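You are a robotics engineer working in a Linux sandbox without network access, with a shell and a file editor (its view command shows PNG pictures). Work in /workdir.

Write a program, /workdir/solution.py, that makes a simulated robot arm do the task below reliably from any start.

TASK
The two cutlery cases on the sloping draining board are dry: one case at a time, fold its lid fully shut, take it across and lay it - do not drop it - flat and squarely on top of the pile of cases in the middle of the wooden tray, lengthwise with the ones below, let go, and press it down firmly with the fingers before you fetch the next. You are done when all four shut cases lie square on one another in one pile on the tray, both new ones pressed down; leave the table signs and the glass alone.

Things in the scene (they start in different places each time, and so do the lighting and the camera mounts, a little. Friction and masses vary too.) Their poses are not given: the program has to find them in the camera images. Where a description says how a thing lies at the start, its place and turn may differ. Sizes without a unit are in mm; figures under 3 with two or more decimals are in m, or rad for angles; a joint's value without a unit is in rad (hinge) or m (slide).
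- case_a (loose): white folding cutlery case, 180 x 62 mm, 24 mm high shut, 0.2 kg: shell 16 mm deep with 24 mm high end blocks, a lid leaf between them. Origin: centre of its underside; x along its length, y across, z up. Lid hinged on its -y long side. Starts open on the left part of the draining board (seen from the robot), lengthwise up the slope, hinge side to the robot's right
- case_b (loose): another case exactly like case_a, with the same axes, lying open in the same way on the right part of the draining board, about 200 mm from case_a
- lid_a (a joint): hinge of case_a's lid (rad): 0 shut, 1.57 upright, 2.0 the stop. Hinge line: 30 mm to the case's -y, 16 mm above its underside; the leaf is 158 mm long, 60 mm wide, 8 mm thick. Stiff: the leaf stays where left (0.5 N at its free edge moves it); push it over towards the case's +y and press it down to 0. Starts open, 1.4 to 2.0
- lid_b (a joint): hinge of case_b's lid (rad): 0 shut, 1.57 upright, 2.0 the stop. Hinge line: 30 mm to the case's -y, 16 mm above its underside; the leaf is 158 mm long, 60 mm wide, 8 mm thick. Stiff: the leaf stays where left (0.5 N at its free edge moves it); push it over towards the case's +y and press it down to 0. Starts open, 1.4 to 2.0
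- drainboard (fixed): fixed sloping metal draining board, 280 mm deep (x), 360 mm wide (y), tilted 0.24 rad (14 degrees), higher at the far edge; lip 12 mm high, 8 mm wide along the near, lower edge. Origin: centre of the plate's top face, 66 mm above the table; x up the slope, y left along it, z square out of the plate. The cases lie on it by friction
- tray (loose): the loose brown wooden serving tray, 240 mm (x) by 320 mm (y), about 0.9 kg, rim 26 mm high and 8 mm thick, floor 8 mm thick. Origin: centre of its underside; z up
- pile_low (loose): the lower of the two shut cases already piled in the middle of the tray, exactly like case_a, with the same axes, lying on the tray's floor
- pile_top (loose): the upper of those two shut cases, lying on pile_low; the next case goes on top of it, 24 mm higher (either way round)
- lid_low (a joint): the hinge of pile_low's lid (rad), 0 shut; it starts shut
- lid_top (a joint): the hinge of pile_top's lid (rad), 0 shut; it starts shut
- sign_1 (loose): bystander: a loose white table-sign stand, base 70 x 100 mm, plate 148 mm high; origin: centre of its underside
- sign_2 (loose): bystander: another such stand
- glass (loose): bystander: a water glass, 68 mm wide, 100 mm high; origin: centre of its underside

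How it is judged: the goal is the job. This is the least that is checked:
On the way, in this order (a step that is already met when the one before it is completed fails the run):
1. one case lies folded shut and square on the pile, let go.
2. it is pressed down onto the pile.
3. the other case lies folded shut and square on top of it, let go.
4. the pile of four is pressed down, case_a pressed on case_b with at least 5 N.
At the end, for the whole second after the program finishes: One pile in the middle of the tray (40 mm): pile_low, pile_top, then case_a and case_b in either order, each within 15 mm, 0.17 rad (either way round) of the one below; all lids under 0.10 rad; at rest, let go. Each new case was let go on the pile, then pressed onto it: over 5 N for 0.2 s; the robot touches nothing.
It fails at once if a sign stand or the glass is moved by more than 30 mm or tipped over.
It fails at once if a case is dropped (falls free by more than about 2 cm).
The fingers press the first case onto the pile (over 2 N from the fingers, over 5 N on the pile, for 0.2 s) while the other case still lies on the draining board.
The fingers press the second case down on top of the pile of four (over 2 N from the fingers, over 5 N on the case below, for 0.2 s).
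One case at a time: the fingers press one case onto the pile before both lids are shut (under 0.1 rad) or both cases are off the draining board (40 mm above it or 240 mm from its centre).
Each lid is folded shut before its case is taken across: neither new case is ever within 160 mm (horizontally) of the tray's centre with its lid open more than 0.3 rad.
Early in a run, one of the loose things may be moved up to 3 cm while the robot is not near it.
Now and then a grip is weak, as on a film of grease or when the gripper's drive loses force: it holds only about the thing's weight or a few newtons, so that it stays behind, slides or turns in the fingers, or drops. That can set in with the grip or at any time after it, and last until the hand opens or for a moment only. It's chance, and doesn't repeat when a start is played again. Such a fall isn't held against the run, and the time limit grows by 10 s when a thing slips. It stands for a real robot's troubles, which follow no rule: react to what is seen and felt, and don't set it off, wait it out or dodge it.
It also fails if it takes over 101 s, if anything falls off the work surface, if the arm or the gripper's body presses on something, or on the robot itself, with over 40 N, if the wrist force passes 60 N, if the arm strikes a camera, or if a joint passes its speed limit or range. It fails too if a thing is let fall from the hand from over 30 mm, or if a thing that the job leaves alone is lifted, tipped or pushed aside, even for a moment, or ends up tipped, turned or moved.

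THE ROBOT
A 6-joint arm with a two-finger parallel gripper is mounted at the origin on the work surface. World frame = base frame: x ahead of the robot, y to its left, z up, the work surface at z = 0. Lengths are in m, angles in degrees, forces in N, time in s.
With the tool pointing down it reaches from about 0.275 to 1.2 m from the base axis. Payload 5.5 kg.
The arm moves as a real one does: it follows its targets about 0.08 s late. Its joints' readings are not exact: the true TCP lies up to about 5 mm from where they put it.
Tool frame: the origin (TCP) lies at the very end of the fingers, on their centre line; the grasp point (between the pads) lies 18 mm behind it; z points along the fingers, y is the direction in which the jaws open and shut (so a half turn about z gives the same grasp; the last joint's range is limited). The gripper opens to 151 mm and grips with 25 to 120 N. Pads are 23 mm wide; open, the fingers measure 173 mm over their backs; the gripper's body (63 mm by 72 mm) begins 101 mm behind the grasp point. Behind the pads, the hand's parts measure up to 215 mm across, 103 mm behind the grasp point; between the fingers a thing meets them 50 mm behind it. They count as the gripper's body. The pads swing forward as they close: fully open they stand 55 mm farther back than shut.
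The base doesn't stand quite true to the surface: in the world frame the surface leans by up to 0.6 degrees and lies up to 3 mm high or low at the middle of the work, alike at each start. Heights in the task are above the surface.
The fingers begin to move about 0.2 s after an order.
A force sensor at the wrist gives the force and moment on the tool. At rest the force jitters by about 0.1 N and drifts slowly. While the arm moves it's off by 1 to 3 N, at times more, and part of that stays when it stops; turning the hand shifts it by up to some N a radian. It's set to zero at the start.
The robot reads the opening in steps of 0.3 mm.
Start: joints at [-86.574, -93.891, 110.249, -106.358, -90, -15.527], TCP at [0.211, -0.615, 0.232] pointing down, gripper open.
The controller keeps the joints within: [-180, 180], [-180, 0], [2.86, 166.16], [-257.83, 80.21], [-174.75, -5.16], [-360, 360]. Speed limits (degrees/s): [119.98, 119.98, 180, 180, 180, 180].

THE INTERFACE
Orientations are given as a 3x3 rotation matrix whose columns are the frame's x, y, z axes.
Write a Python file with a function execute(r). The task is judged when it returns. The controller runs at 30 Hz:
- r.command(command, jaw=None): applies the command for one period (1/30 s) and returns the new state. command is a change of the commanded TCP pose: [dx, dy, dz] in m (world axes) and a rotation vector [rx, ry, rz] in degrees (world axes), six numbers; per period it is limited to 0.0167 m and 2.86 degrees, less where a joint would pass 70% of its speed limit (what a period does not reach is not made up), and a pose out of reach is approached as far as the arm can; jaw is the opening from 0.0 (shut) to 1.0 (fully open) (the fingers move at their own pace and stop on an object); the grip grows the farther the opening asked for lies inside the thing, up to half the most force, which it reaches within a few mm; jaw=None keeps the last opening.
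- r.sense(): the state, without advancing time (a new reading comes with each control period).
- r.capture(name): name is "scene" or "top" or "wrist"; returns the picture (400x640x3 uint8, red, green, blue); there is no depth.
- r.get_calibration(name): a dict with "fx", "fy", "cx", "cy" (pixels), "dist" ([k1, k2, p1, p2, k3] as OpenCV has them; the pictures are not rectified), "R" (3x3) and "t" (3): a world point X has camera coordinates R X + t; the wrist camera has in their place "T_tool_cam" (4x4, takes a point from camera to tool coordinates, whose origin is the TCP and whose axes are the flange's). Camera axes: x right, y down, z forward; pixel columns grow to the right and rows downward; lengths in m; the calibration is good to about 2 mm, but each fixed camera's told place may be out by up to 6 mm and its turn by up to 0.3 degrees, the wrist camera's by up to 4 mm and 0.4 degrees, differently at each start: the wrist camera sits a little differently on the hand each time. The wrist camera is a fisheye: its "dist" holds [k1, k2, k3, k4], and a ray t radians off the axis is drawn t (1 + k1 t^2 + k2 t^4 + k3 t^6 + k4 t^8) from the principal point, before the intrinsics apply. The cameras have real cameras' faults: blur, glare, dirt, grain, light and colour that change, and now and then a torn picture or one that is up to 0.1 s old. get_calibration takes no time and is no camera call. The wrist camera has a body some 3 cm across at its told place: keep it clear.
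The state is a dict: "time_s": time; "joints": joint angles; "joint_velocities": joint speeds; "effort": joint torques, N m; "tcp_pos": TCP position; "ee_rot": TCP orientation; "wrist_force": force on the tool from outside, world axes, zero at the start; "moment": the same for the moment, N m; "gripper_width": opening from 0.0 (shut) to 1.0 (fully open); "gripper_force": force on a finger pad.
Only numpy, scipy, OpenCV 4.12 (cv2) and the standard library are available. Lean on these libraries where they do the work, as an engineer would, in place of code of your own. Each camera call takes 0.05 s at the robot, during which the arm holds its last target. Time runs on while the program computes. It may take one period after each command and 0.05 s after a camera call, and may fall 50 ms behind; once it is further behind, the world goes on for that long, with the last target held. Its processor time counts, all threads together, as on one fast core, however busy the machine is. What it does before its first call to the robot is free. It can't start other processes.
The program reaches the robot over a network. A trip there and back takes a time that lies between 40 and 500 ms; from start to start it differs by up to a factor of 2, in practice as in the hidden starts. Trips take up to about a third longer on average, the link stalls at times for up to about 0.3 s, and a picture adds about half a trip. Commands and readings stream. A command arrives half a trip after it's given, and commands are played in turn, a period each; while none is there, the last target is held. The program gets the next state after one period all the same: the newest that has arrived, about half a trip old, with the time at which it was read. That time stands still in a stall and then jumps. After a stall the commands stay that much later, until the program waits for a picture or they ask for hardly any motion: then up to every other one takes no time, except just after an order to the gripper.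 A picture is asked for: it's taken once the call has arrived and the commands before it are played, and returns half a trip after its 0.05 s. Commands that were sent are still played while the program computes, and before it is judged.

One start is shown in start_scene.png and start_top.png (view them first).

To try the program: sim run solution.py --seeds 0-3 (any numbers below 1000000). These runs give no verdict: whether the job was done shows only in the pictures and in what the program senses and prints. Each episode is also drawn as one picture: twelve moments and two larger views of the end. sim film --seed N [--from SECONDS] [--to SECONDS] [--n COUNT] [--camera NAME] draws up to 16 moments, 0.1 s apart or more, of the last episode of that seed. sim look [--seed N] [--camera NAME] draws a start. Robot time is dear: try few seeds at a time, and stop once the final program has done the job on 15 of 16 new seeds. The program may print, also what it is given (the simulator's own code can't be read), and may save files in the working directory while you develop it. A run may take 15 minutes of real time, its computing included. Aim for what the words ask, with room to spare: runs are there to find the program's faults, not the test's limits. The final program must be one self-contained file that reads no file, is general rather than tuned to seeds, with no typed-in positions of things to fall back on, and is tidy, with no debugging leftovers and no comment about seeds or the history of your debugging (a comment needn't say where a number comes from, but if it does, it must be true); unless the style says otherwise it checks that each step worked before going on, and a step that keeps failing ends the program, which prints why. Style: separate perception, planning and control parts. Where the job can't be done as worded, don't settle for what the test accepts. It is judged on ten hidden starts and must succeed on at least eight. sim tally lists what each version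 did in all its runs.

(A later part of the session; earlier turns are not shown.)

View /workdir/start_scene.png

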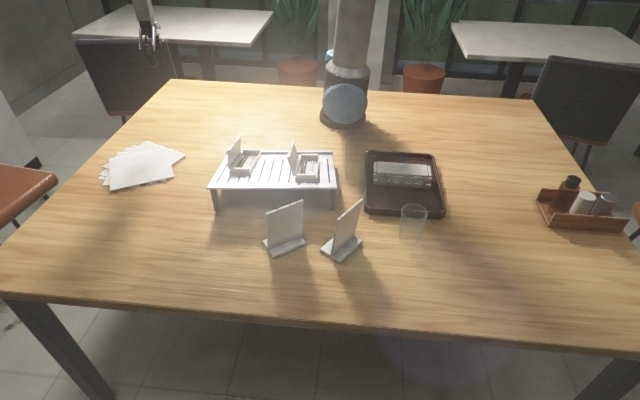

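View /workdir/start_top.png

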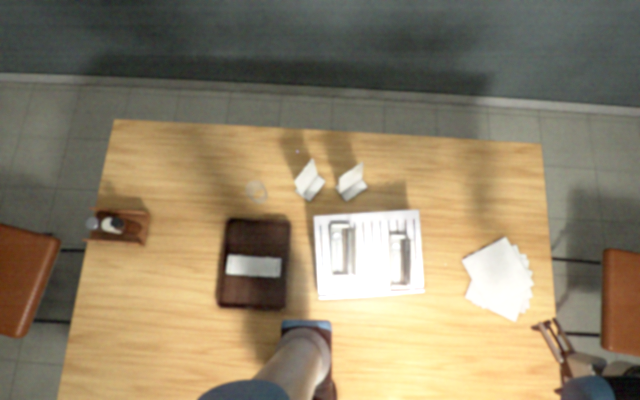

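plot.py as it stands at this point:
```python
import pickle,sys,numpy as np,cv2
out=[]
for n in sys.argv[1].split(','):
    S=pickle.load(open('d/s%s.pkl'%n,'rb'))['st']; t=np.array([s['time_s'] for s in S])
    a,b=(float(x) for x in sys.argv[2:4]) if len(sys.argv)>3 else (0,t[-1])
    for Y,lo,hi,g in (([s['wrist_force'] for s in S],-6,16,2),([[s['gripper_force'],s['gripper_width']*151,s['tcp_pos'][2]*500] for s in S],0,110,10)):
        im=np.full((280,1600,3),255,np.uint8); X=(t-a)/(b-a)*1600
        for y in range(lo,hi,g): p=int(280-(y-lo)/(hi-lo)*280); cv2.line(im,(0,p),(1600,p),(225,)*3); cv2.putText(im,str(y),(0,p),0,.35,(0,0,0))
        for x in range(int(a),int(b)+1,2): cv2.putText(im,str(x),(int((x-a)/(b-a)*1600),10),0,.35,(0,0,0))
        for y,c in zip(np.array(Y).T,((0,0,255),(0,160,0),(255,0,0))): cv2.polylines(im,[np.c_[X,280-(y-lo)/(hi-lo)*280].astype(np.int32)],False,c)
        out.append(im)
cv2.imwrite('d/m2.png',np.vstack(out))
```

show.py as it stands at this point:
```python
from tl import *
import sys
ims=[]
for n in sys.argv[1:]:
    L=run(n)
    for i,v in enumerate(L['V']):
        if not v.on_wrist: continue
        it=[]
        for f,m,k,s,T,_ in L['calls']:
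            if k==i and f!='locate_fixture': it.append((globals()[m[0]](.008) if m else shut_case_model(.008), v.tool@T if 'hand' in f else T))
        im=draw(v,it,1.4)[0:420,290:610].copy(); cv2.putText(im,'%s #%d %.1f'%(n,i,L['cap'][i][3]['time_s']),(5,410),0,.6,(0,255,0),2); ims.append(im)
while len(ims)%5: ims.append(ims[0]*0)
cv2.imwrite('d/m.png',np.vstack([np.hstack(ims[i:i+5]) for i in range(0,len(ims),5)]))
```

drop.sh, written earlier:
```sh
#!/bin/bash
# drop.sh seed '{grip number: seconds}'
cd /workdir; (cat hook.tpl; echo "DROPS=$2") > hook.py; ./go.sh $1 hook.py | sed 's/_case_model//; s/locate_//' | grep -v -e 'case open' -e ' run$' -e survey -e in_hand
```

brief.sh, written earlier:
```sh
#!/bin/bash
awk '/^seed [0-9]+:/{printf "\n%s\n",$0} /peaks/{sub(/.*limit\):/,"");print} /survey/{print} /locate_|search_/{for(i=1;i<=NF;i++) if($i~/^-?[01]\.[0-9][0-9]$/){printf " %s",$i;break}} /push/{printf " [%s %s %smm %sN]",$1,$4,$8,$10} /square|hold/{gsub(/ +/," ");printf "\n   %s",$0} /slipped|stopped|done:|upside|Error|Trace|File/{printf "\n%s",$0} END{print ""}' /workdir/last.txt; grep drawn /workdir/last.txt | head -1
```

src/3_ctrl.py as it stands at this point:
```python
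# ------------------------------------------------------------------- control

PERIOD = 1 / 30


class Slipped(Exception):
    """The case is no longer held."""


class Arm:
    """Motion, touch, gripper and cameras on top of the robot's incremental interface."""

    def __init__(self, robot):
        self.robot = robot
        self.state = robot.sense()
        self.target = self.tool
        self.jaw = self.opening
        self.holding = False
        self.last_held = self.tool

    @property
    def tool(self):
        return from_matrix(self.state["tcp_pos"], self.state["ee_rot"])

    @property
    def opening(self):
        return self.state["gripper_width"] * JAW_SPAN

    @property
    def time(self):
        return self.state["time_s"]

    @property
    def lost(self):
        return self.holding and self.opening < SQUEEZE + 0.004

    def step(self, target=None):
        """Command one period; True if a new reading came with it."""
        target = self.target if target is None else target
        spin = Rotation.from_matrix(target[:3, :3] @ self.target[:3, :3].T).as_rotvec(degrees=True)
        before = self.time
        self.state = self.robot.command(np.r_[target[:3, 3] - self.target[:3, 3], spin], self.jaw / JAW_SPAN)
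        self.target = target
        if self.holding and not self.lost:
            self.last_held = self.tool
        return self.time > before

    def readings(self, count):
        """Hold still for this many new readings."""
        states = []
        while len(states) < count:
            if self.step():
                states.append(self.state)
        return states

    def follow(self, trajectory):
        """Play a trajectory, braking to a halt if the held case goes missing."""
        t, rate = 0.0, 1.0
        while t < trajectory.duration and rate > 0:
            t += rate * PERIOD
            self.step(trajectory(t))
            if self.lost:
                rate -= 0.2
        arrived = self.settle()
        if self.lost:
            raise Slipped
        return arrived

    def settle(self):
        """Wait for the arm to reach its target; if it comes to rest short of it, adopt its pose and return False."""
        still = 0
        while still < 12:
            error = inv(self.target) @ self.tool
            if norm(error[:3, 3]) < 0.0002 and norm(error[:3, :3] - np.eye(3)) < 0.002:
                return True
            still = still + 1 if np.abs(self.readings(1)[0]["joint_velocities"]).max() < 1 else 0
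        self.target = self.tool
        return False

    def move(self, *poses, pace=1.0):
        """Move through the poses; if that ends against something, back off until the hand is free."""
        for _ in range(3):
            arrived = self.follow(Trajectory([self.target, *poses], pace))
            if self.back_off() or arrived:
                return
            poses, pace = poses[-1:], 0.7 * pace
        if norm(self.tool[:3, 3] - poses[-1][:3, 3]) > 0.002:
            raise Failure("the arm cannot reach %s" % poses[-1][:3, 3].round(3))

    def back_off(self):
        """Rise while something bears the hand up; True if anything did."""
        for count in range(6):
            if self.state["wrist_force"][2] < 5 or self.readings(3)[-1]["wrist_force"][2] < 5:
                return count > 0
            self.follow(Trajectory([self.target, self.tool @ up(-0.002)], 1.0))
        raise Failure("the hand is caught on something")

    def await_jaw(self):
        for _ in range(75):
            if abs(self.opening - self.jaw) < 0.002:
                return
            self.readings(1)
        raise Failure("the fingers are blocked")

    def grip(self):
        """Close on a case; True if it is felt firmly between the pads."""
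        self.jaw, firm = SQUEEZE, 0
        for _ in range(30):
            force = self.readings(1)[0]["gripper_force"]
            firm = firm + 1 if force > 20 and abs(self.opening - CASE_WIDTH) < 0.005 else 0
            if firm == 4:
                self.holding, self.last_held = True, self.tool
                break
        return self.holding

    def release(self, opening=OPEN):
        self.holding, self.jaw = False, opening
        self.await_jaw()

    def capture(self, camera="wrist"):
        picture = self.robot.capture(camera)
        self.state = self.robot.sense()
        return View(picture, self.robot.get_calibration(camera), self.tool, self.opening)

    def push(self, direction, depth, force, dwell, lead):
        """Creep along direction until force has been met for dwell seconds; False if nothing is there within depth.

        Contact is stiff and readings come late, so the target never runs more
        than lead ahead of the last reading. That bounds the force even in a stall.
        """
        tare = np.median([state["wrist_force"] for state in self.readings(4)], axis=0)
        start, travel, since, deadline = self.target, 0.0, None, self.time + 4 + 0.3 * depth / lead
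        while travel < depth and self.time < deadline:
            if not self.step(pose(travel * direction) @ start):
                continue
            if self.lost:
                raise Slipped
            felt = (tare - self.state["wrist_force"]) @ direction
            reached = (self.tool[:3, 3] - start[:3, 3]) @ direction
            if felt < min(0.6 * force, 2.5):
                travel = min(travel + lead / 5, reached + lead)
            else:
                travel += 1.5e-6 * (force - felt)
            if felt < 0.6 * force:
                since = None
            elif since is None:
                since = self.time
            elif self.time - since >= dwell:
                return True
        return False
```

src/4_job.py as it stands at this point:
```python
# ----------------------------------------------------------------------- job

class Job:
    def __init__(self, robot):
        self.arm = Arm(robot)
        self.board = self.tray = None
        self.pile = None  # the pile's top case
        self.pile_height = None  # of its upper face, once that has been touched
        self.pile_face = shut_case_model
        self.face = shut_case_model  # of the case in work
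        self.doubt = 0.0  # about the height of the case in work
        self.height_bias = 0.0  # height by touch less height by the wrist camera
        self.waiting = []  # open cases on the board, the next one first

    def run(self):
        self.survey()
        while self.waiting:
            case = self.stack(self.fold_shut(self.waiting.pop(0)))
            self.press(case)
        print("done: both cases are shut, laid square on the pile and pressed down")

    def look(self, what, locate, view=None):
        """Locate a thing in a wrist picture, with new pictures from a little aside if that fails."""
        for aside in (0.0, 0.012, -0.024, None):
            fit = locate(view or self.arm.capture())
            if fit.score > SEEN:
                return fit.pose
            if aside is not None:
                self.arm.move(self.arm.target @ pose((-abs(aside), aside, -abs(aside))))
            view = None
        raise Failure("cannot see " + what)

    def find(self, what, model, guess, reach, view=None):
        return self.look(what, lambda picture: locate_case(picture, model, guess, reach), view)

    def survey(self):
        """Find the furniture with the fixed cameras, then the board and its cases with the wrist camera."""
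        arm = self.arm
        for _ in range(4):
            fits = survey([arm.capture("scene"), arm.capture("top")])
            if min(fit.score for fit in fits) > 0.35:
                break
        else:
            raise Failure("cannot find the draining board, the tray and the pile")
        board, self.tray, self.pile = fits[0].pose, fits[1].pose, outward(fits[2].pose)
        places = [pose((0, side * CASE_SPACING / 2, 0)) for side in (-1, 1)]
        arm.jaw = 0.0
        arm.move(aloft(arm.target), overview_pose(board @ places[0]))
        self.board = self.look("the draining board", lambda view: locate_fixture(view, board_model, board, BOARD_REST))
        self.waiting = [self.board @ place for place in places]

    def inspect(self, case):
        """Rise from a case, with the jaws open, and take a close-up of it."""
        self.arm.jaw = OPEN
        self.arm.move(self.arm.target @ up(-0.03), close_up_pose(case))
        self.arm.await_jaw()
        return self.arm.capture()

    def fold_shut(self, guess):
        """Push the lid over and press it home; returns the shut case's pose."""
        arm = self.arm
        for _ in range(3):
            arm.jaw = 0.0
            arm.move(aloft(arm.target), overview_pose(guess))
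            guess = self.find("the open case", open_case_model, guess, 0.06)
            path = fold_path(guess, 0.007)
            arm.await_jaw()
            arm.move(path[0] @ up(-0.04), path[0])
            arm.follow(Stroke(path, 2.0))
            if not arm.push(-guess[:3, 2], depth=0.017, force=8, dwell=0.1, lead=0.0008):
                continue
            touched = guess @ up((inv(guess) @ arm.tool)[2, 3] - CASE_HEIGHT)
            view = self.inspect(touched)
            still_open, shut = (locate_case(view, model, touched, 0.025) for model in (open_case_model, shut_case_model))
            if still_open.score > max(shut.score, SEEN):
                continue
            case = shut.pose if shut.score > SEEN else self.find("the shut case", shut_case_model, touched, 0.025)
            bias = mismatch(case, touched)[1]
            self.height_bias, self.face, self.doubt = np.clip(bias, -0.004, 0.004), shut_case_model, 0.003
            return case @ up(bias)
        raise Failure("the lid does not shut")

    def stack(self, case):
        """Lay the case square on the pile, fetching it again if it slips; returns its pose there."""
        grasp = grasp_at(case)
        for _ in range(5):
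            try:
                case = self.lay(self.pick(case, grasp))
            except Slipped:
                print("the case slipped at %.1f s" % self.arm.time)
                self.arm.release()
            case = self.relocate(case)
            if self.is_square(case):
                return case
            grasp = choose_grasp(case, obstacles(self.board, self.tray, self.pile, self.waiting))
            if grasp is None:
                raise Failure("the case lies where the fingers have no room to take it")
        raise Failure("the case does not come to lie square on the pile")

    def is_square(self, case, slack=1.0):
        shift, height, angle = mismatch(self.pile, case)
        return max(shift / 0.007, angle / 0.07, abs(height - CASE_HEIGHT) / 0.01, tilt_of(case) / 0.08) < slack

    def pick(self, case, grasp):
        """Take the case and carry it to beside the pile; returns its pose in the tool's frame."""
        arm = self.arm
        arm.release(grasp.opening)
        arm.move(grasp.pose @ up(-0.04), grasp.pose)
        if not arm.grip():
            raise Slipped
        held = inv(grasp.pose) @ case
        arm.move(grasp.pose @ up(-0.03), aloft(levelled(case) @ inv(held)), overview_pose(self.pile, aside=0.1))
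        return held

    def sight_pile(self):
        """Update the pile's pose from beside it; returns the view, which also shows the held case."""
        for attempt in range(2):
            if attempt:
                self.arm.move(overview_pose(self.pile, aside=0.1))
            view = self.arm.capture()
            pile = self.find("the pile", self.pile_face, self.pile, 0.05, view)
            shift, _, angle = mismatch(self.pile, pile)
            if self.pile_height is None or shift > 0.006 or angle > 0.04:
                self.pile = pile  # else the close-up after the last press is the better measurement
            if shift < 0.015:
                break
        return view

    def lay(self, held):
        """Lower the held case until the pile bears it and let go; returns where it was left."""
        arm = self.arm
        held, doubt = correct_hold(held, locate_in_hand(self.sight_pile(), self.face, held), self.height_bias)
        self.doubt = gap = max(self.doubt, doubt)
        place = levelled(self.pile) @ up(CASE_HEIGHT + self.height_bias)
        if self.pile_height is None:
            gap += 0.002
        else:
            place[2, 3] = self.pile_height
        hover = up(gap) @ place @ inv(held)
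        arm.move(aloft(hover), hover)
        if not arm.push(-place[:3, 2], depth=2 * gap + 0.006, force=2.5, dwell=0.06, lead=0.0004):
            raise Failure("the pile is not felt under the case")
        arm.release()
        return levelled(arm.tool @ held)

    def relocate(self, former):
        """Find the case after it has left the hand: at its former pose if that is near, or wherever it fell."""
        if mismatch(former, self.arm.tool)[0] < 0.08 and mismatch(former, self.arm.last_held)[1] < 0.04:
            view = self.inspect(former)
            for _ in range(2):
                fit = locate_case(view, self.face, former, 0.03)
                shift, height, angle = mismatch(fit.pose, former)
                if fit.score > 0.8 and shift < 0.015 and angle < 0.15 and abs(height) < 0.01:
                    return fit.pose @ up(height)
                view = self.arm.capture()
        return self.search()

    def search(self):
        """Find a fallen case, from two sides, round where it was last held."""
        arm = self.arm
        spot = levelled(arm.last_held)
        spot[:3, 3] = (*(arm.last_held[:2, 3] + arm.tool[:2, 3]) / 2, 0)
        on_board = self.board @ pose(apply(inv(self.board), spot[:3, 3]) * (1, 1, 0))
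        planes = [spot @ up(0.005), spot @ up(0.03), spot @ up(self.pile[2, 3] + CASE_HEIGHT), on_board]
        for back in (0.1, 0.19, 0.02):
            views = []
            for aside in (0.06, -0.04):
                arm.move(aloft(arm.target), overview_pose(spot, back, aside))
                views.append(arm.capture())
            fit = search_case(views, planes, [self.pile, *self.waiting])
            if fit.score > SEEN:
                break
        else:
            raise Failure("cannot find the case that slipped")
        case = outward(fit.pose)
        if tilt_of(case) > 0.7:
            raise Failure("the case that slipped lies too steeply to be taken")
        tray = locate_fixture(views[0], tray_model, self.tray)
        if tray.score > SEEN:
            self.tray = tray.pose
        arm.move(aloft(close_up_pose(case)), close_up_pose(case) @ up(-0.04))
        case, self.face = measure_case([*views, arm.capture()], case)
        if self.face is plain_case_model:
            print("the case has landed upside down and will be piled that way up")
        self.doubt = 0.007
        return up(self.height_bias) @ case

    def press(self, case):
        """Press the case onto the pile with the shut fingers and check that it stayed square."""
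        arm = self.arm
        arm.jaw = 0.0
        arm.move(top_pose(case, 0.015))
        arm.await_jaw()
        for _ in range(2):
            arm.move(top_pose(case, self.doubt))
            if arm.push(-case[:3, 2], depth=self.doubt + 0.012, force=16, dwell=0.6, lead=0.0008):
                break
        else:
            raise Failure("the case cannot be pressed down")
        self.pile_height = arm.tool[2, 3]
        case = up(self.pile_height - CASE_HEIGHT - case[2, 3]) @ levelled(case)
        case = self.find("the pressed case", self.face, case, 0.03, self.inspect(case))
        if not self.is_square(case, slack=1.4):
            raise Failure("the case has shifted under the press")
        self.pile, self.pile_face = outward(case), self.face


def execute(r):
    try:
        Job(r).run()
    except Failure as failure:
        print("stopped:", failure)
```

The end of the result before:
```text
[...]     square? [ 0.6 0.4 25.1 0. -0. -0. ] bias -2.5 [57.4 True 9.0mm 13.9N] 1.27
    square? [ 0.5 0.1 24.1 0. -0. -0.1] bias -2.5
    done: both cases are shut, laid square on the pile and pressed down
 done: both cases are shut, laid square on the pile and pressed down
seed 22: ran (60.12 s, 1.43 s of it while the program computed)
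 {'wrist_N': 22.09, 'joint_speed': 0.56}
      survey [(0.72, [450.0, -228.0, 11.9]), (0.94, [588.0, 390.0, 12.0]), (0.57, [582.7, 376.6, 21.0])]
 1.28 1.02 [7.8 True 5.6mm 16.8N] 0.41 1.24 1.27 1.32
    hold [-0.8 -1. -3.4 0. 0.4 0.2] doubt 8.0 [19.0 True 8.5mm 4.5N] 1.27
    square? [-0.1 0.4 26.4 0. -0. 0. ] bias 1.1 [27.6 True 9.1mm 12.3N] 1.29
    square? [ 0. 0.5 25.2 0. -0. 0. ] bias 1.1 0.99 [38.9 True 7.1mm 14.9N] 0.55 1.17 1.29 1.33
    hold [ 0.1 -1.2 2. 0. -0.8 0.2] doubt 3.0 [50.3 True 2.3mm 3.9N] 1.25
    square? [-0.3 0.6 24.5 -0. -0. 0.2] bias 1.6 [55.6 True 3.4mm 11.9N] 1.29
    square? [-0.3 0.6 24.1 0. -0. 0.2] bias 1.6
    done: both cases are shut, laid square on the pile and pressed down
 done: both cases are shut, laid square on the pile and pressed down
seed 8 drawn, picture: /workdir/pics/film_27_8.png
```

```bash
cd /workdir; python3 - <<'E'
import pickle,numpy as np
np.set_printoptions(precision=2,suppress=True,linewidth=200)
for n,a,b in ((14,51.6,54.2),(11,53.6,55.8),(8,21.8,23.6)):
    S=pickle.load(open('d/s%d.pkl'%n,'rb'))['st']; print(n)
    for s in [s for s in S if a<s['time_s']<b][::3]: print('%.2f z%.2f'%(s['time_s'],s['tcp_pos'][2]*1e3),s['wrist_force'],s['moment'],'%.1f %.1f'%(s['gripper_force'],s['gripper_width']*151))
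E
python3 plot.py 14,11 36 62
```

View /workdir/d/m2.png

```text
14
51.64 z82.25 [ 0.   -0.06 -4.46] [-0.02  0.02 -0.  ] 70.6 59.1
51.73 z80.71 [-0.03  0.34 -2.72] [-0.03 -0.    0.  ] 70.6 59.1
51.83 z80.77 [ 0.28  0.17 -2.44] [-0.03  0.01  0.  ] 70.6 59.1
51.94 z80.83 [ 0.08  0.14 -2.77] [-0.03 -0.   -0.  ] 70.6 59.1
52.04 z80.84 [ 0.24  0.18 -2.52] [-0.02  0.01 -0.  ] 70.6 59.1
52.13 z80.84 [ 0.2   0.23 -2.5 ] [-0.02  0.01 -0.  ] 70.6 59.1
52.24 z80.78 [ 0.16  0.24 -2.52] [-0.03  0.01  0.  ] 70.6 59.1
52.33 z80.58 [ 0.18  0.14 -2.65] [-0.03  0.   -0.  ] 70.6 59.1
52.43 z80.45 [ 0.22  0.12 -2.49] [-0.02  0.01  0.  ] 70.6 59.1
52.54 z80.30 [ 0.09  0.14 -2.38] [-0.02  0.01 -0.  ] 70.6 59.1
52.64 z80.12 [ 0.27  0.3  -2.64] [-0.03  0.    0.  ] 70.6 59.1
52.73 z80.02 [ 0.06  0.16 -2.42] [-0.02  0.01  0.  ] 70.6 59.1
52.83 z79.85 [ 0.1   0.07 -2.58] [-0.03  0.   -0.  ] 70.6 59.1
52.93 z79.70 [ 0.35 -0.19 -2.38] [-0.03  0.02  0.  ] 70.6 59.1
53.02 z79.58 [-0.17 -0.02 -2.06] [-0.02  0.05  0.01] 70.6 59.1
53.12 z79.43 [-0.07 -0.26 -1.76] [-0.03  0.09  0.02] 70.7 59.1
53.23 z79.31 [-0.21 -0.18 -1.61] [-0.03  0.14  0.03] 70.7 59.1
53.34 z79.17 [-0.3  -0.15 -1.13] [-0.04  0.18  0.04] 70.7 59.1
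53.44 z79.07 [-0.41 -0.42 -1.07] [-0.05  0.22  0.03] 70.8 59.1
53.52 z78.97 [-0.59 -0.31 -0.53] [-0.05  0.25  0.05] 70.8 59.1
53.62 z78.91 [-0.8  -0.26 -0.26] [-0.04  0.33  0.06] 70.8 59.1
53.74 z78.91 [-0.66 -0.29 -0.45] [-0.03  0.34  0.06] 70.8 59.1
53.83 z78.88 [-0.05  0.14 -0.19] [-0.02  0.01  0.  ] 0.0 65.6
53.92 z78.97 [-0.13 -0.02 -0.16] [-0.03  0.01 -0.01] 0.0 78.8
54.04 z78.99 [-0.16  0.07 -0.21] [-0.03 -0.    0.  ] 0.0 84.0
54.14 z78.99 [-0.1  -0.12 -0.42] [-0.02 -0.01 -0.  ] 0.0 84.0
11
53.83 z80.93 [-0.14  0.01 -1.93] [-0.03 -0.    0.01] 70.7 59.1
53.92 z80.93 [-0.12 -0.09 -2.04] [-0.04 -0.01 -0.01] 70.7 59.1
54.02 z80.93 [-0.09  0.08 -1.99] [-0.04  0.    0.01] 70.7 59.1
54.12 z80.93 [-0.15  0.24 -2.  ] [-0.04 -0.    0.  ] 70.7 59.1
54.23 z80.84 [-0.05  0.09 -2.14] [-0.03  0.    0.  ] 70.7 59.1
54.33 z80.64 [-0.34  0.26 -2.16] [-0.04  0.01 -0.  ] 70.7 59.1
54.42 z80.54 [-0.14  0.34 -2.26] [-0.03 -0.    0.  ] 70.7 59.1
54.51 z80.40 [-0.16  0.17 -1.62] [-0.04  0.02  0.  ] 70.6 59.1
54.62 z80.25 [-0.25  0.14 -1.39] [-0.06  0.03 -0.01] 70.7 59.1
54.72 z80.17 [-0.87 -0.2   0.12] [-0.19  0.21 -0.01] 70.8 59.1
54.83 z80.14 [-1.7  -0.71  2.69] [-0.37  0.5  -0.  ] 71.0 59.1
54.91 z80.13 [-1.65 -0.73  2.97] [-0.4   0.53 -0.  ] 71.1 59.1
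55.02 z80.13 [-1.65 -0.51  3.13] [-0.4   0.53 -0.01] 71.1 59.1
55.12 z80.13 [-1.58 -0.45  2.99] [-0.4   0.52 -0.  ] 71.1 59.1
55.21 z80.04 [-0.16  0.22  0.62] [-0.04 -0.01 -0.  ] 0.0 69.5
55.33 z80.08 [-0.22  0.25  0.53] [-0.03 -0.01  0.01] 0.0 83.8
55.42 z80.07 [-0.24  0.17  0.43] [-0.04 -0.01 -0.  ] 0.0 84.0
55.52 z80.43 [-0.04  0.19 -0.42] [-0.02 -0.02  0.01] 0.0 84.0
55.62 z86.27 [ 0.36  0.22 -1.31] [-0.04  0.01 -0.  ] 0.0 84.0
55.73 z99.20 [0.85 0.09 1.03] [-0.05 -0.    0.  ] 0.0 84.0
8
21.81 z56.42 [ 1.44  1.17 -1.7 ] [-0.03  0.   -0.  ] 70.3 59.1
21.91 z56.22 [ 1.14  1.14 -1.57] [-0.03  0.    0.  ] 70.3 59.1
22.00 z56.03 [ 1.25  1.16 -1.55] [-0.03  0.02  0.  ] 70.3 59.1
22.11 z55.84 [ 0.93  0.85 -1.12] [-0.06  0.08  0.01] 70.3 59.1
22.20 z55.70 [0.12 0.49 1.2 ] [-0.1   0.46  0.02] 70.5 59.1
22.30 z55.64 [-1.42  0.2   4.69] [-0.19  1.11  0.03] 70.8 59.1
22.40 z55.63 [-1.44  0.28  4.89] [-0.19  1.17  0.03] 70.9 59.1
22.51 z55.64 [-1.38  0.41  4.71] [-0.2   1.15  0.03] 70.9 59.1
22.61 z55.62 [ 0.65  0.93 -1.15] [-0.04  0.17 -0.01] 34.4 60.7
22.71 z55.53 [1.21 1.05 0.45] [-0.03  0.01  0.  ] 0.0 76.2
22.80 z55.53 [1.18 1.06 0.27] [-0.03  0.   -0.01] 0.0 84.0
22.90 z55.54 [1.28 0.9  0.1 ] [-0.03  0.   -0.  ] 0.0 84.0
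23.01 z58.16 [ 1.35  1.36 -2.08] [-0.03  0.01  0.  ] 0.0 84.0
23.10 z67.83 [ 1.04  0.98 -0.46] [-0.03  0.01 -0.  ] 0.0 84.0
23.20 z80.56 [1.71 1.78 1.29] [ 0.04 -0.06  0.  ] 0.0 84.0
23.30 z87.95 [ 1.83  2.43 -0.48] [ 0.18 -0.1   0.  ] 0.0 84.0
23.40 z96.48 [ 1.82  1.97 -0.51] [ 0.11 -0.06 -0.01] 0.0 84.0
23.51 z109.44 [1.6  0.6  0.28] [-0.13  0.05 -0.  ] 0.0 84.0
```

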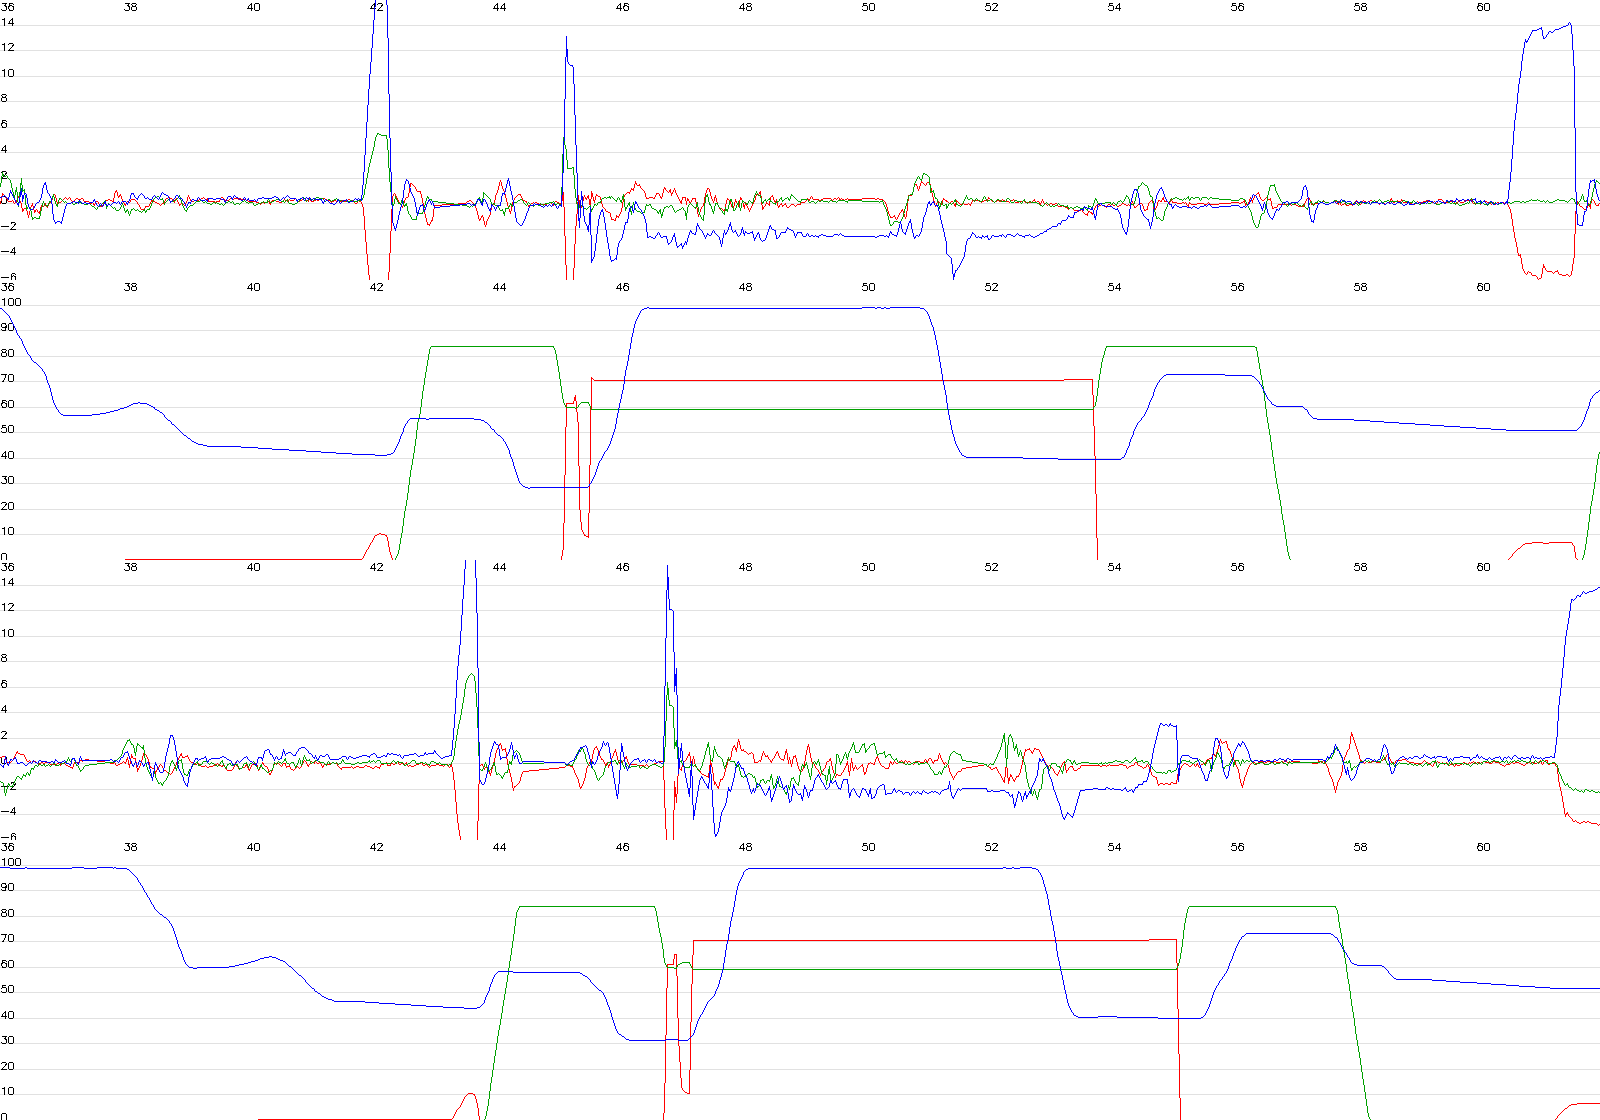

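```bash
cd /workdir; cat > grips.py <<'E'
import pickle,numpy as np,sys
np.set_printoptions(precision=1,suppress=True,linewidth=220)
for n in sys.argv[1:]:
    S=pickle.load(open('d/s%s.pkl'%n,'rb'))['st']; j=np.array([abs(s['jaw']*151-52)<.1 for s in S]); F=np.array([s['gripper_force'] for s in S])
    for i in np.where(j[1:]&~j[:-1])[0]:
        k=i+np.argmax(F[i:]>1); e=i+1+np.argmin(j[i+1:])
        if F[k+3:e].min()<50 or n=='9':
            k=k if n=='9' else max(k,k+3+np.argmax(F[k+3:e]<50)-6)
            W=S[k:k+22]; print(n,'t',W[0]['time_s'],'since order %.1f'%(W[0]['time_s']-S[i]['time_s'])); print(' t',np.array([100*(s['time_s']-W[0]['time_s']) for s in W]));print(' F',F[k:k+22]); print(' w',np.array([s['gripper_width']*151 for s in W])); print(' z',np.array([s['tcp_pos'][2]*1e3 for s in W])); print(' f',np.array([s['wrist_force'][2] for s in W]))
E
python3 grips.py 0 1 2 3 4 5 8 9 11 14 22
```

```text
8 t 12.8083 since order 0.5
 t [ 0.   3.3  6.7 10.  13.3 17.5 20.  23.3 26.7 30.  33.3 36.7 40.  43.3 47.5 50.  53.3 57.5 60.8 64.2 67.5 70. ]
 F [60.7 60.7 60.8 60.8 65.  65.4 31.5 14.3 11.9 49.2 70.2 70.2 70.2 70.2 70.2 70.2 70.2 70.2 70.2 70.2 70.2 70.2]
 w [59.9 59.9 59.9 59.9 59.6 59.6 60.9 61.5 61.7 59.9 59.1 59.1 59.1 59.1 59.1 59.1 59.1 59.1 59.1 59.1 59.1 59.1]
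 z [52.9 52.9 52.9 52.9 52.8 52.8 52.8 52.8 53.6 55.4 58.3 62.  66.3 70.7 75.6 78.  80.7 83.7 86.5 90.3 95.3 99.8]
 f [14.3 14.1 14.1 14.   3.7  6.7 -0.8 -2.5 -2.5  0.5 -3.6 -3.1 -2.8 -1.3 -0.1 -0.1 -1.3 -2.7 -3.5 -3.8 -4.  -4. ]
9 t 12.25 since order 0.4
 t [ 0.   2.5  6.7  9.2 12.5 15.8 19.2 22.5 25.8 29.2 32.5 35.8 40.  42.5 45.8 49.2 52.5 55.8 59.2 62.5 65.8 69.2]
 F [ 6.  60.5 61.1 61.2 61.2 61.2 61.2 61.2 61.2 61.1 62.  64.4 64.4 64.4 64.4 64.4 64.4 64.4 64.4 64.4 64.4 64.4]
 w [61.7 59.9 59.9 59.9 59.9 59.9 59.9 59.9 59.9 59.9 59.9 59.6 59.6 59.6 59.6 59.6 59.6 59.6 59.6 59.6 59.6 59.6]
 z [50.4 50.7 50.9 50.9 50.9 50.9 50.9 50.9 50.9 50.9 50.9 51.1 52.1 53.4 56.2 60.  64.3 68.7 72.8 76.1 78.7 81. ]
 f [ 2.4 20.1 12.5 12.1 12.1 12.1 12.  12.  12.  11.7  7.9 -3.2 -4.2 -4.2 -4.1 -3.7 -2.9 -1.6 -0.8 -0.5 -1.2 -2.6]
9 t 41.0333 since order 0.4
 t [ 0.   3.3  6.7 10.8 13.3 16.7 20.  23.3 27.5 30.  33.3 36.7 40.  43.3 46.7 50.  53.3 56.7 60.  64.2 66.7 70. ]
 F [ 1.9 54.8 59.8 60.3 60.3 60.3 60.3 60.3 60.6 62.2 64.3 64.3 64.3 64.3 64.3 64.3 64.3 64.3 64.3 64.3 64.3 64.3]
 w [64.3 60.2 59.9 59.9 59.9 59.9 59.9 59.9 59.9 59.9 59.6 59.6 59.6 59.6 59.6 59.6 59.6 59.6 59.6 59.6 59.6 59.6]
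 z [51.5 51.6 51.9 51.9 51.9 52.  52.  51.9 52.  52.  52.3 53.2 55.2 58.2 62.2 66.6 70.9 74.8 77.9 81.  82.7 85.6]
 f [ 2.  41.8 17.3 15.5 15.4 15.1 15.4 15.1 14.   6.8 -3.7 -4.  -4.1 -3.6 -2.8 -1.8 -0.4 -0.4 -1.2 -2.1 -3.3 -4.2]
11 t 46.8417 since order 0.5
 t [ 0.   3.3  6.7 10.  12.5 15.8 19.2 23.3 25.  30.  33.3 36.7 40.  42.5 46.7 50.  52.5 55.  55.  55.  66.7 70. ]
 F [61.2 61.3 61.3 61.3 64.9 65.1 32.1 13.7 12.1 10.9 10.5 10.3 47.7 70.6 70.6 70.6 70.6 70.6 70.6 70.6 70.6 70.6]
 w [59.9 59.9 59.9 59.9 59.6 59.6 60.9 61.5 61.7 61.7 61.7 61.7 59.9 59.1 59.1 59.1 59.1 59.1 59.1 59.1 59.1 59.1]
 z [62.9 62.9 62.9 62.9 62.9 62.9 62.8 62.6 62.5 62.6 62.8 63.7 65.5 67.6 72.  76.3 79.7 82.8 82.8 82.8 93.  95. ]
 f [15.6 12.1 12.1 12.   5.7  7.5 -0.8  1.6  0.4 -1.  -1.7 -2.6  0.2 -4.4 -3.4 -2.4 -1.4 -1.  -1.  -1.  -2.  -0.1]
14 t 45.225 since order 0.6
 t [ 0.   4.2  7.5 10.  12.5 17.5 20.  22.5 27.5 30.  34.2 37.5 38.3 43.3 47.5 50.8 53.3 55.8 60.  62.5 67.5 70. ]
 F [61.5 61.5 61.5 61.5 64.4 52.1 22.2 12.3  9.6  9.2  8.9 46.4 71.8 70.5 70.5 70.5 70.6 70.6 70.6 70.6 70.6 70.6]
 w [59.9 59.9 59.9 59.9 59.6 60.2 61.2 61.7 61.7 61.7 61.7 59.9 59.1 59.1 59.1 59.1 59.1 59.1 59.1 59.1 59.1 59.1]
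 z [57.3 57.3 57.3 57.3 57.3 57.2 57.  56.9 56.9 57.  58.  59.9 60.5 65.4 70.7 75.1 78.2 80.9 84.4 86.2 90.1 92.6]
 f [11.2 10.8 10.8 10.7  5.8 -0.9 -1.9  1.  -1.3 -1.6 -2.2 -0.3 -4.6 -4.1 -2.7 -1.4 -0.8 -0.5 -1.2 -2.3 -3.9 -4.3]
22 t 13.2167 since order 1.2
 t [ 0.   2.5  5.8  9.2 11.7 15.8 19.2 22.5 25.8 29.2 32.5 35.8 39.2 42.5 45.8 48.3 52.5 55.8 59.2 61.7 65.8 69.2]
 F [64.5 64.5 64.5 64.5 64.5 64.5 31.7 23.6 20.5 18.8 69.9 69.9 69.9 69.9 69.9 69.9 69.9 69.9 69.9 69.9 69.9 69.9]
 w [59.6 59.6 59.6 59.6 59.6 59.6 60.9 61.2 61.2 61.2 59.1 59.1 59.1 59.1 59.1 59.1 59.1 59.1 59.1 59.1 59.1 59.1]
 z [109.4 115.2 123.7 132.8 139.8 151.6 160.6 169.1 176.7 183.3 188.6 192.6 195.4 197.  197.8 198.  198.  197.9 197.9 197.8 197.8 197.8]
 f [-4.4 -4.1 -3.2 -2.  -1.3 -1.4 -0.3  0.6  0.5  0.8  0.1  0.2 -0.1 -0.2 -1.  -1.6 -1.9 -2.4 -1.9 -2.1 -2.1 -1.7]
```

```bash
cd /workdir; python3 - <<'E'
s=open('src/3_ctrl.py').read()
s=s.replace("PERIOD = 1 / 30\n","PERIOD = 1 / 30\nFIRM_GRIP = 40\n")
s=s.replace('''        self.holding = False
        self.last_held''','''        self.holding = False
        self.weak = False  # the grip has lost its force
        self.lapses = 0  # times it has done so since it closed
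        self.last_held''')
s=s.replace('''            self.last_held = self.tool
        return self.time''','''            self.last_held = self.tool
        weak = self.holding and self.state["gripper_force"] < FIRM_GRIP
        self.lapses += weak and not self.weak
        self.weak = weak
        return self.time''')
a=s.index("    def follow("); b=s.index("        arrived = self.settle()")
s=s[:a]+'''    def follow(self, trajectory, halt=lambda: False):
        """Play a trajectory: slower while the grip is weak, and braking if the case is lost or halt says so."""
        t, rate = 0.0, 1.0
        while t < trajectory.duration and rate > 0.01:
            t += rate * PERIOD
            self.step(trajectory(t))
            if self.lost or halt():
                rate -= 0.2
            else:
                rate += np.clip((0.6 if self.weak else 1.0) - rate, -0.03, 0.03)
'''+s[b:]
s=s.replace("def move(self, *poses, pace=1.0):","def move(self, *poses, pace=1.0, halt=lambda: False):").replace("*poses], pace))\n            if self.back_off() or arrived:","*poses], pace), halt)\n            if self.back_off() or arrived or halt():")
a=s.index("        self.jaw, firm = SQUEEZE"); b=s.index("    def release")
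s=s[:a]+'''        self.jaw, firm = CASE_WIDTH + 0.008, 0
        for _ in range(36):
            self.jaw = max(SQUEEZE, self.jaw - 0.0015)
            force = self.readings(1)[0]["gripper_force"]
            firm = firm + 1 if force > FIRM_GRIP and abs(self.opening - CASE_WIDTH) < 0.005 else 0
            if firm == 4:
                self.holding, self.lapses, self.last_held = True, 0, self.tool
                return True
        self.last_held = self.tool
        return False

'''+s[b:]
s=s.replace("self.holding, self.lapses, self.last_held = True, 0, self.tool","self.holding = True").replace("        self.last_held = self.tool\n        return False","        return False").replace("        self.jaw, firm = CASE_WIDTH + 0.008, 0\n","        self.lapses, self.last_held = 0, self.tool\n        self.jaw, firm = CASE_WIDTH + 0.008, 0\n")
open('src/3_ctrl.py','w').write(s)

s=open('src/4_job.py').read()
a=s.index("    def lay("); b=s.index("    def relocate")
s=s[:a]+'''    def lay(self, gripped):
        """Lower the held case until the pile bears it and let go; returns where it was left."""
        arm = self.arm
        view = self.sight_pile()
        place = levelled(self.pile) @ up(CASE_HEIGHT + self.height_bias + 0.002)
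        if self.pile_height is not None:
            place[2, 3] = self.pile_height
        for _ in range(4):
            lapses = arm.lapses
            held, doubt = correct_hold(gripped, locate_in_hand(view, self.face, gripped), self.height_bias)
            self.doubt = max(self.doubt, doubt, 0.008 if lapses else 0.0)
            hover = up(self.doubt) @ place @ inv(held)
            above = up(max(0.0, arm.target[2, 3] - hover[2, 3])) @ hover
            arm.move(above, hover, pace=0.8, halt=lambda: arm.lapses > lapses)
            if arm.lapses == lapses:
                break
            view = arm.capture()
        else:
            raise Failure("the grip keeps giving way")
        if lapses:
            print("the grip was weak on the way to the pile")
        if not arm.push(-place[:3, 2], depth=2 * self.doubt + 0.01, force=2.5, dwell=0.06, lead=0.0004):
            raise Failure("the pile is not felt under the case")
        arm.step(up(0.0001) @ from_matrix(arm.tool[:3, 3], arm.target[:3, :3]))  # take the load off first
        arm.release()
        return levelled(arm.tool @ held)

'''+s[b:]
open('src/4_job.py','w').write(s)
E
sed -i 's/|done:|upside/|weak|upside/' brief.sh
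for a in "12 {1:1.3,3:2.0}" "13 {1:1.75,3:4.6}" "15 {1:0.35,3:5.0}"; do ./drop.sh $a >/dev/null; ./brief.sh; done
```

```text

seed 12: ran (85.55 s, 3.09 s of it while the program computed)
 {'wrist_N': 23.39, 'joint_speed': 0.37}
      survey [(0.7, [546.0, -186.0, 3.0]), (0.84, [498.0, 330.0, -84.0]), (0.59, [514.7, 323.7, -90.0])]
 1.32 0.98 [8.0 True 8.3mm 16.3N] 0.46 1.30
    the case slipped at 16.0 s 1.20 1.13
    square? [-620.4 20. 22.6 -6.2 -9.6 -99.3] bias -3.1 1.12 1.41
    hold [ 1.9 0.8 0.5 0. -0.9 -0.2] doubt 3.0 [29.8 True 7.3mm 4.1N] 1.36
    square? [-0.5 -0. 22.8 0. -0. 0.1] bias -3.1 [38.9 True 6.1mm 13.0N] 1.38
    square? [-0.4 -0.2 27.1 0. -0. 0.2] bias -3.1 1.02 [49.9 True 7.7mm 14.5N] 0.59 1.27
    the case slipped at 58.5 s 1.40 0.99
    square? [-186.9 75.2 -47.5 5.1 -10.2 -35.9] bias -3.7 1.27 1.50
    hold [ 1.2 0.8 0.6 0. 0.1 -0.1] doubt 3.0 [70.8 True 7.4mm 2.8N] 1.26
    square? [-0.1 -0. 20.3 -0. -0. -0.3] bias -3.7 [79.8 True 6.7mm 13.0N] 1.30
    square? [ 0. -0.2 23.7 -0. -0. -0.3] bias -3.7
    done: both cases are shut, laid square on the pile and pressed down
seed 12 drawn, picture: /workdir/pics/film_28_12.png

seed 13: ran (23.37 s, 1.32 s of it while the program computed)
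 {'wrist_N': 20.94, 'joint_speed': 0.47}
      survey [(0.81, [570.0, -180.0, 11.9]), (0.91, [474.0, 390.0, -27.0]), (0.74, [486.6, 397.1, -27.0])]
 1.36 1.10 [7.7 True 8.9mm 17.0N] 0.52 1.26
    the case slipped at 16.6 s 1.07 1.11
    square? [ 207.4 -307.8 -31.6 -6.9 -2.2 52.6] bias -0.4
    stopped: the case lies where the fingers have no room to take it
seed 13 drawn, picture: /workdir/pics/film_29_13.png

seed 15: ran (96.97 s, 3.64 s of it while the program computed)
 {'wrist_N': 59.28, 'joint_speed': 0.38}
      survey [(0.67, [504.0, -354.0, -6.0]), (0.94, [474.0, 342.0, -75.0]), (0.7, [475.8, 350.8, -63.0])]
 1.28 1.19 [7.2 True 8.9mm 14.5N] 0.52 1.25
    the case slipped at 13.9 s 0.82 1.08
    square? [-692.5 360.7 28.5 -13.3 -15.8 -116.9] bias -0.8 1.21 1.24
    hold [-1. 2.5 6.7 0. 8.2 0.1] doubt 8.0 [29.7 True 0.7mm 2.1N] 1.11
    square? [-1.3 0.6 36.8 0. 0. -0.5] bias -0.8 1.23 1.07
    hold [-1.7 3.8 -6.7 0. 9. 0.5] doubt 8.0 1.02
    hold [-1.9 1.1 -3.1 -0. 5. -0.2] doubt 8.0
    the grip was weak on the way to the pile [43.5 True 0.7mm 4.0N] 1.16
    square? [ 0.8 3.1 36.7 0. 0. 0.2] bias -0.8 1.16 1.08
    hold [-0.3 3.4 -9.3 -0. 2.7 -0.3] doubt 8.0 [53.2 True 6.6mm 1.7N] 1.35
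    square? [ 1.4 0.5 26.7 0. -0. -0.1] bias -0.8 [61.5 True 13.0mm 14.2N] 1.40
    square? [ 1.4 0.5 24.7 0.1 -0. -0. ] bias -0.8 1.05 [74.2 True 10.4mm 16.1N] 0.53 1.18 1.24 1.35
    hold [ 1. 3.5 2. 0. -0.4 -0.1] doubt 3.0 [87.1 True 2.0mm 1.9N] 1.29
    square? [-1. 1.1 22.2 0. -0. -0.1] bias -1.4 [92.4 True 4.1mm 13.7N] 1.40
    square? [-0.8 1. 24.3 0. -0. -0. ] bias -1.4
    done: both cases are shut, laid square on the pile and pressed down
seed 15 drawn, picture: /workdir/pics/film_30_15.png
```

```bash
cd /workdir; for n in 12 13 15; do cp d/s$n.pkl d/s${n}x.pkl; done; python3 show.py 13 15; python3 -c "
import cv2; a=cv2.imread('d/m.png'); cv2.imwrite('d/m.png',a[:1680])"; python3 plot.py 15 10 66; grep -n -e search -e square -e 'shut' last.txt | head -12
```

View /workdir/d/m.png

View /workdir/d/m2.png

```text
9:      10.6 locate_case shut_case_model 1.25 [ 480.1 -442.7   59.7   -1.2  -13.7   -1.1]
11:      16.8 search_case 0.82 [ 468.4 -430.    62.     6.1  -17.1   -0.7]
13:      square? [-692.5  360.7   28.5  -13.3  -15.8 -116.9] bias -0.8
14:      25.6 locate_case shut_case_model 1.21 [473.1 337.4  32.6  -0.   -0.  118. ]
15:      25.6 locate_in_hand shut_case_model 1.24 [  -1.    -2.5   -3.8 -179.5    0.2  -12.9]
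18:      31.9 locate_case shut_case_model 1.11 [473.1 335.9  61.7  -0.   -0.  117.5]
19:      square? [-1.3  0.6 36.8  0.   0.  -0.5] bias -0.8
20:      36.6 locate_case shut_case_model 1.23 [474.5 337.7  30.4  -0.   -0.  117.5]
21:      36.6 locate_in_hand shut_case_model 1.07 [  -1.7   -3.8    5.6 -179.4    0.7  -14.1]
23:      40.6 locate_in_hand shut_case_model 1.02 [ -1.9  -1.1   2.  179.8   0.3   7.9]
27:      45.7 locate_case shut_case_model 1.16 [471.4 337.   59.8  -0.    0.  117.7]
28:      square? [ 0.8  3.1 36.7  0.   0.   0.2] bias -0.8
```

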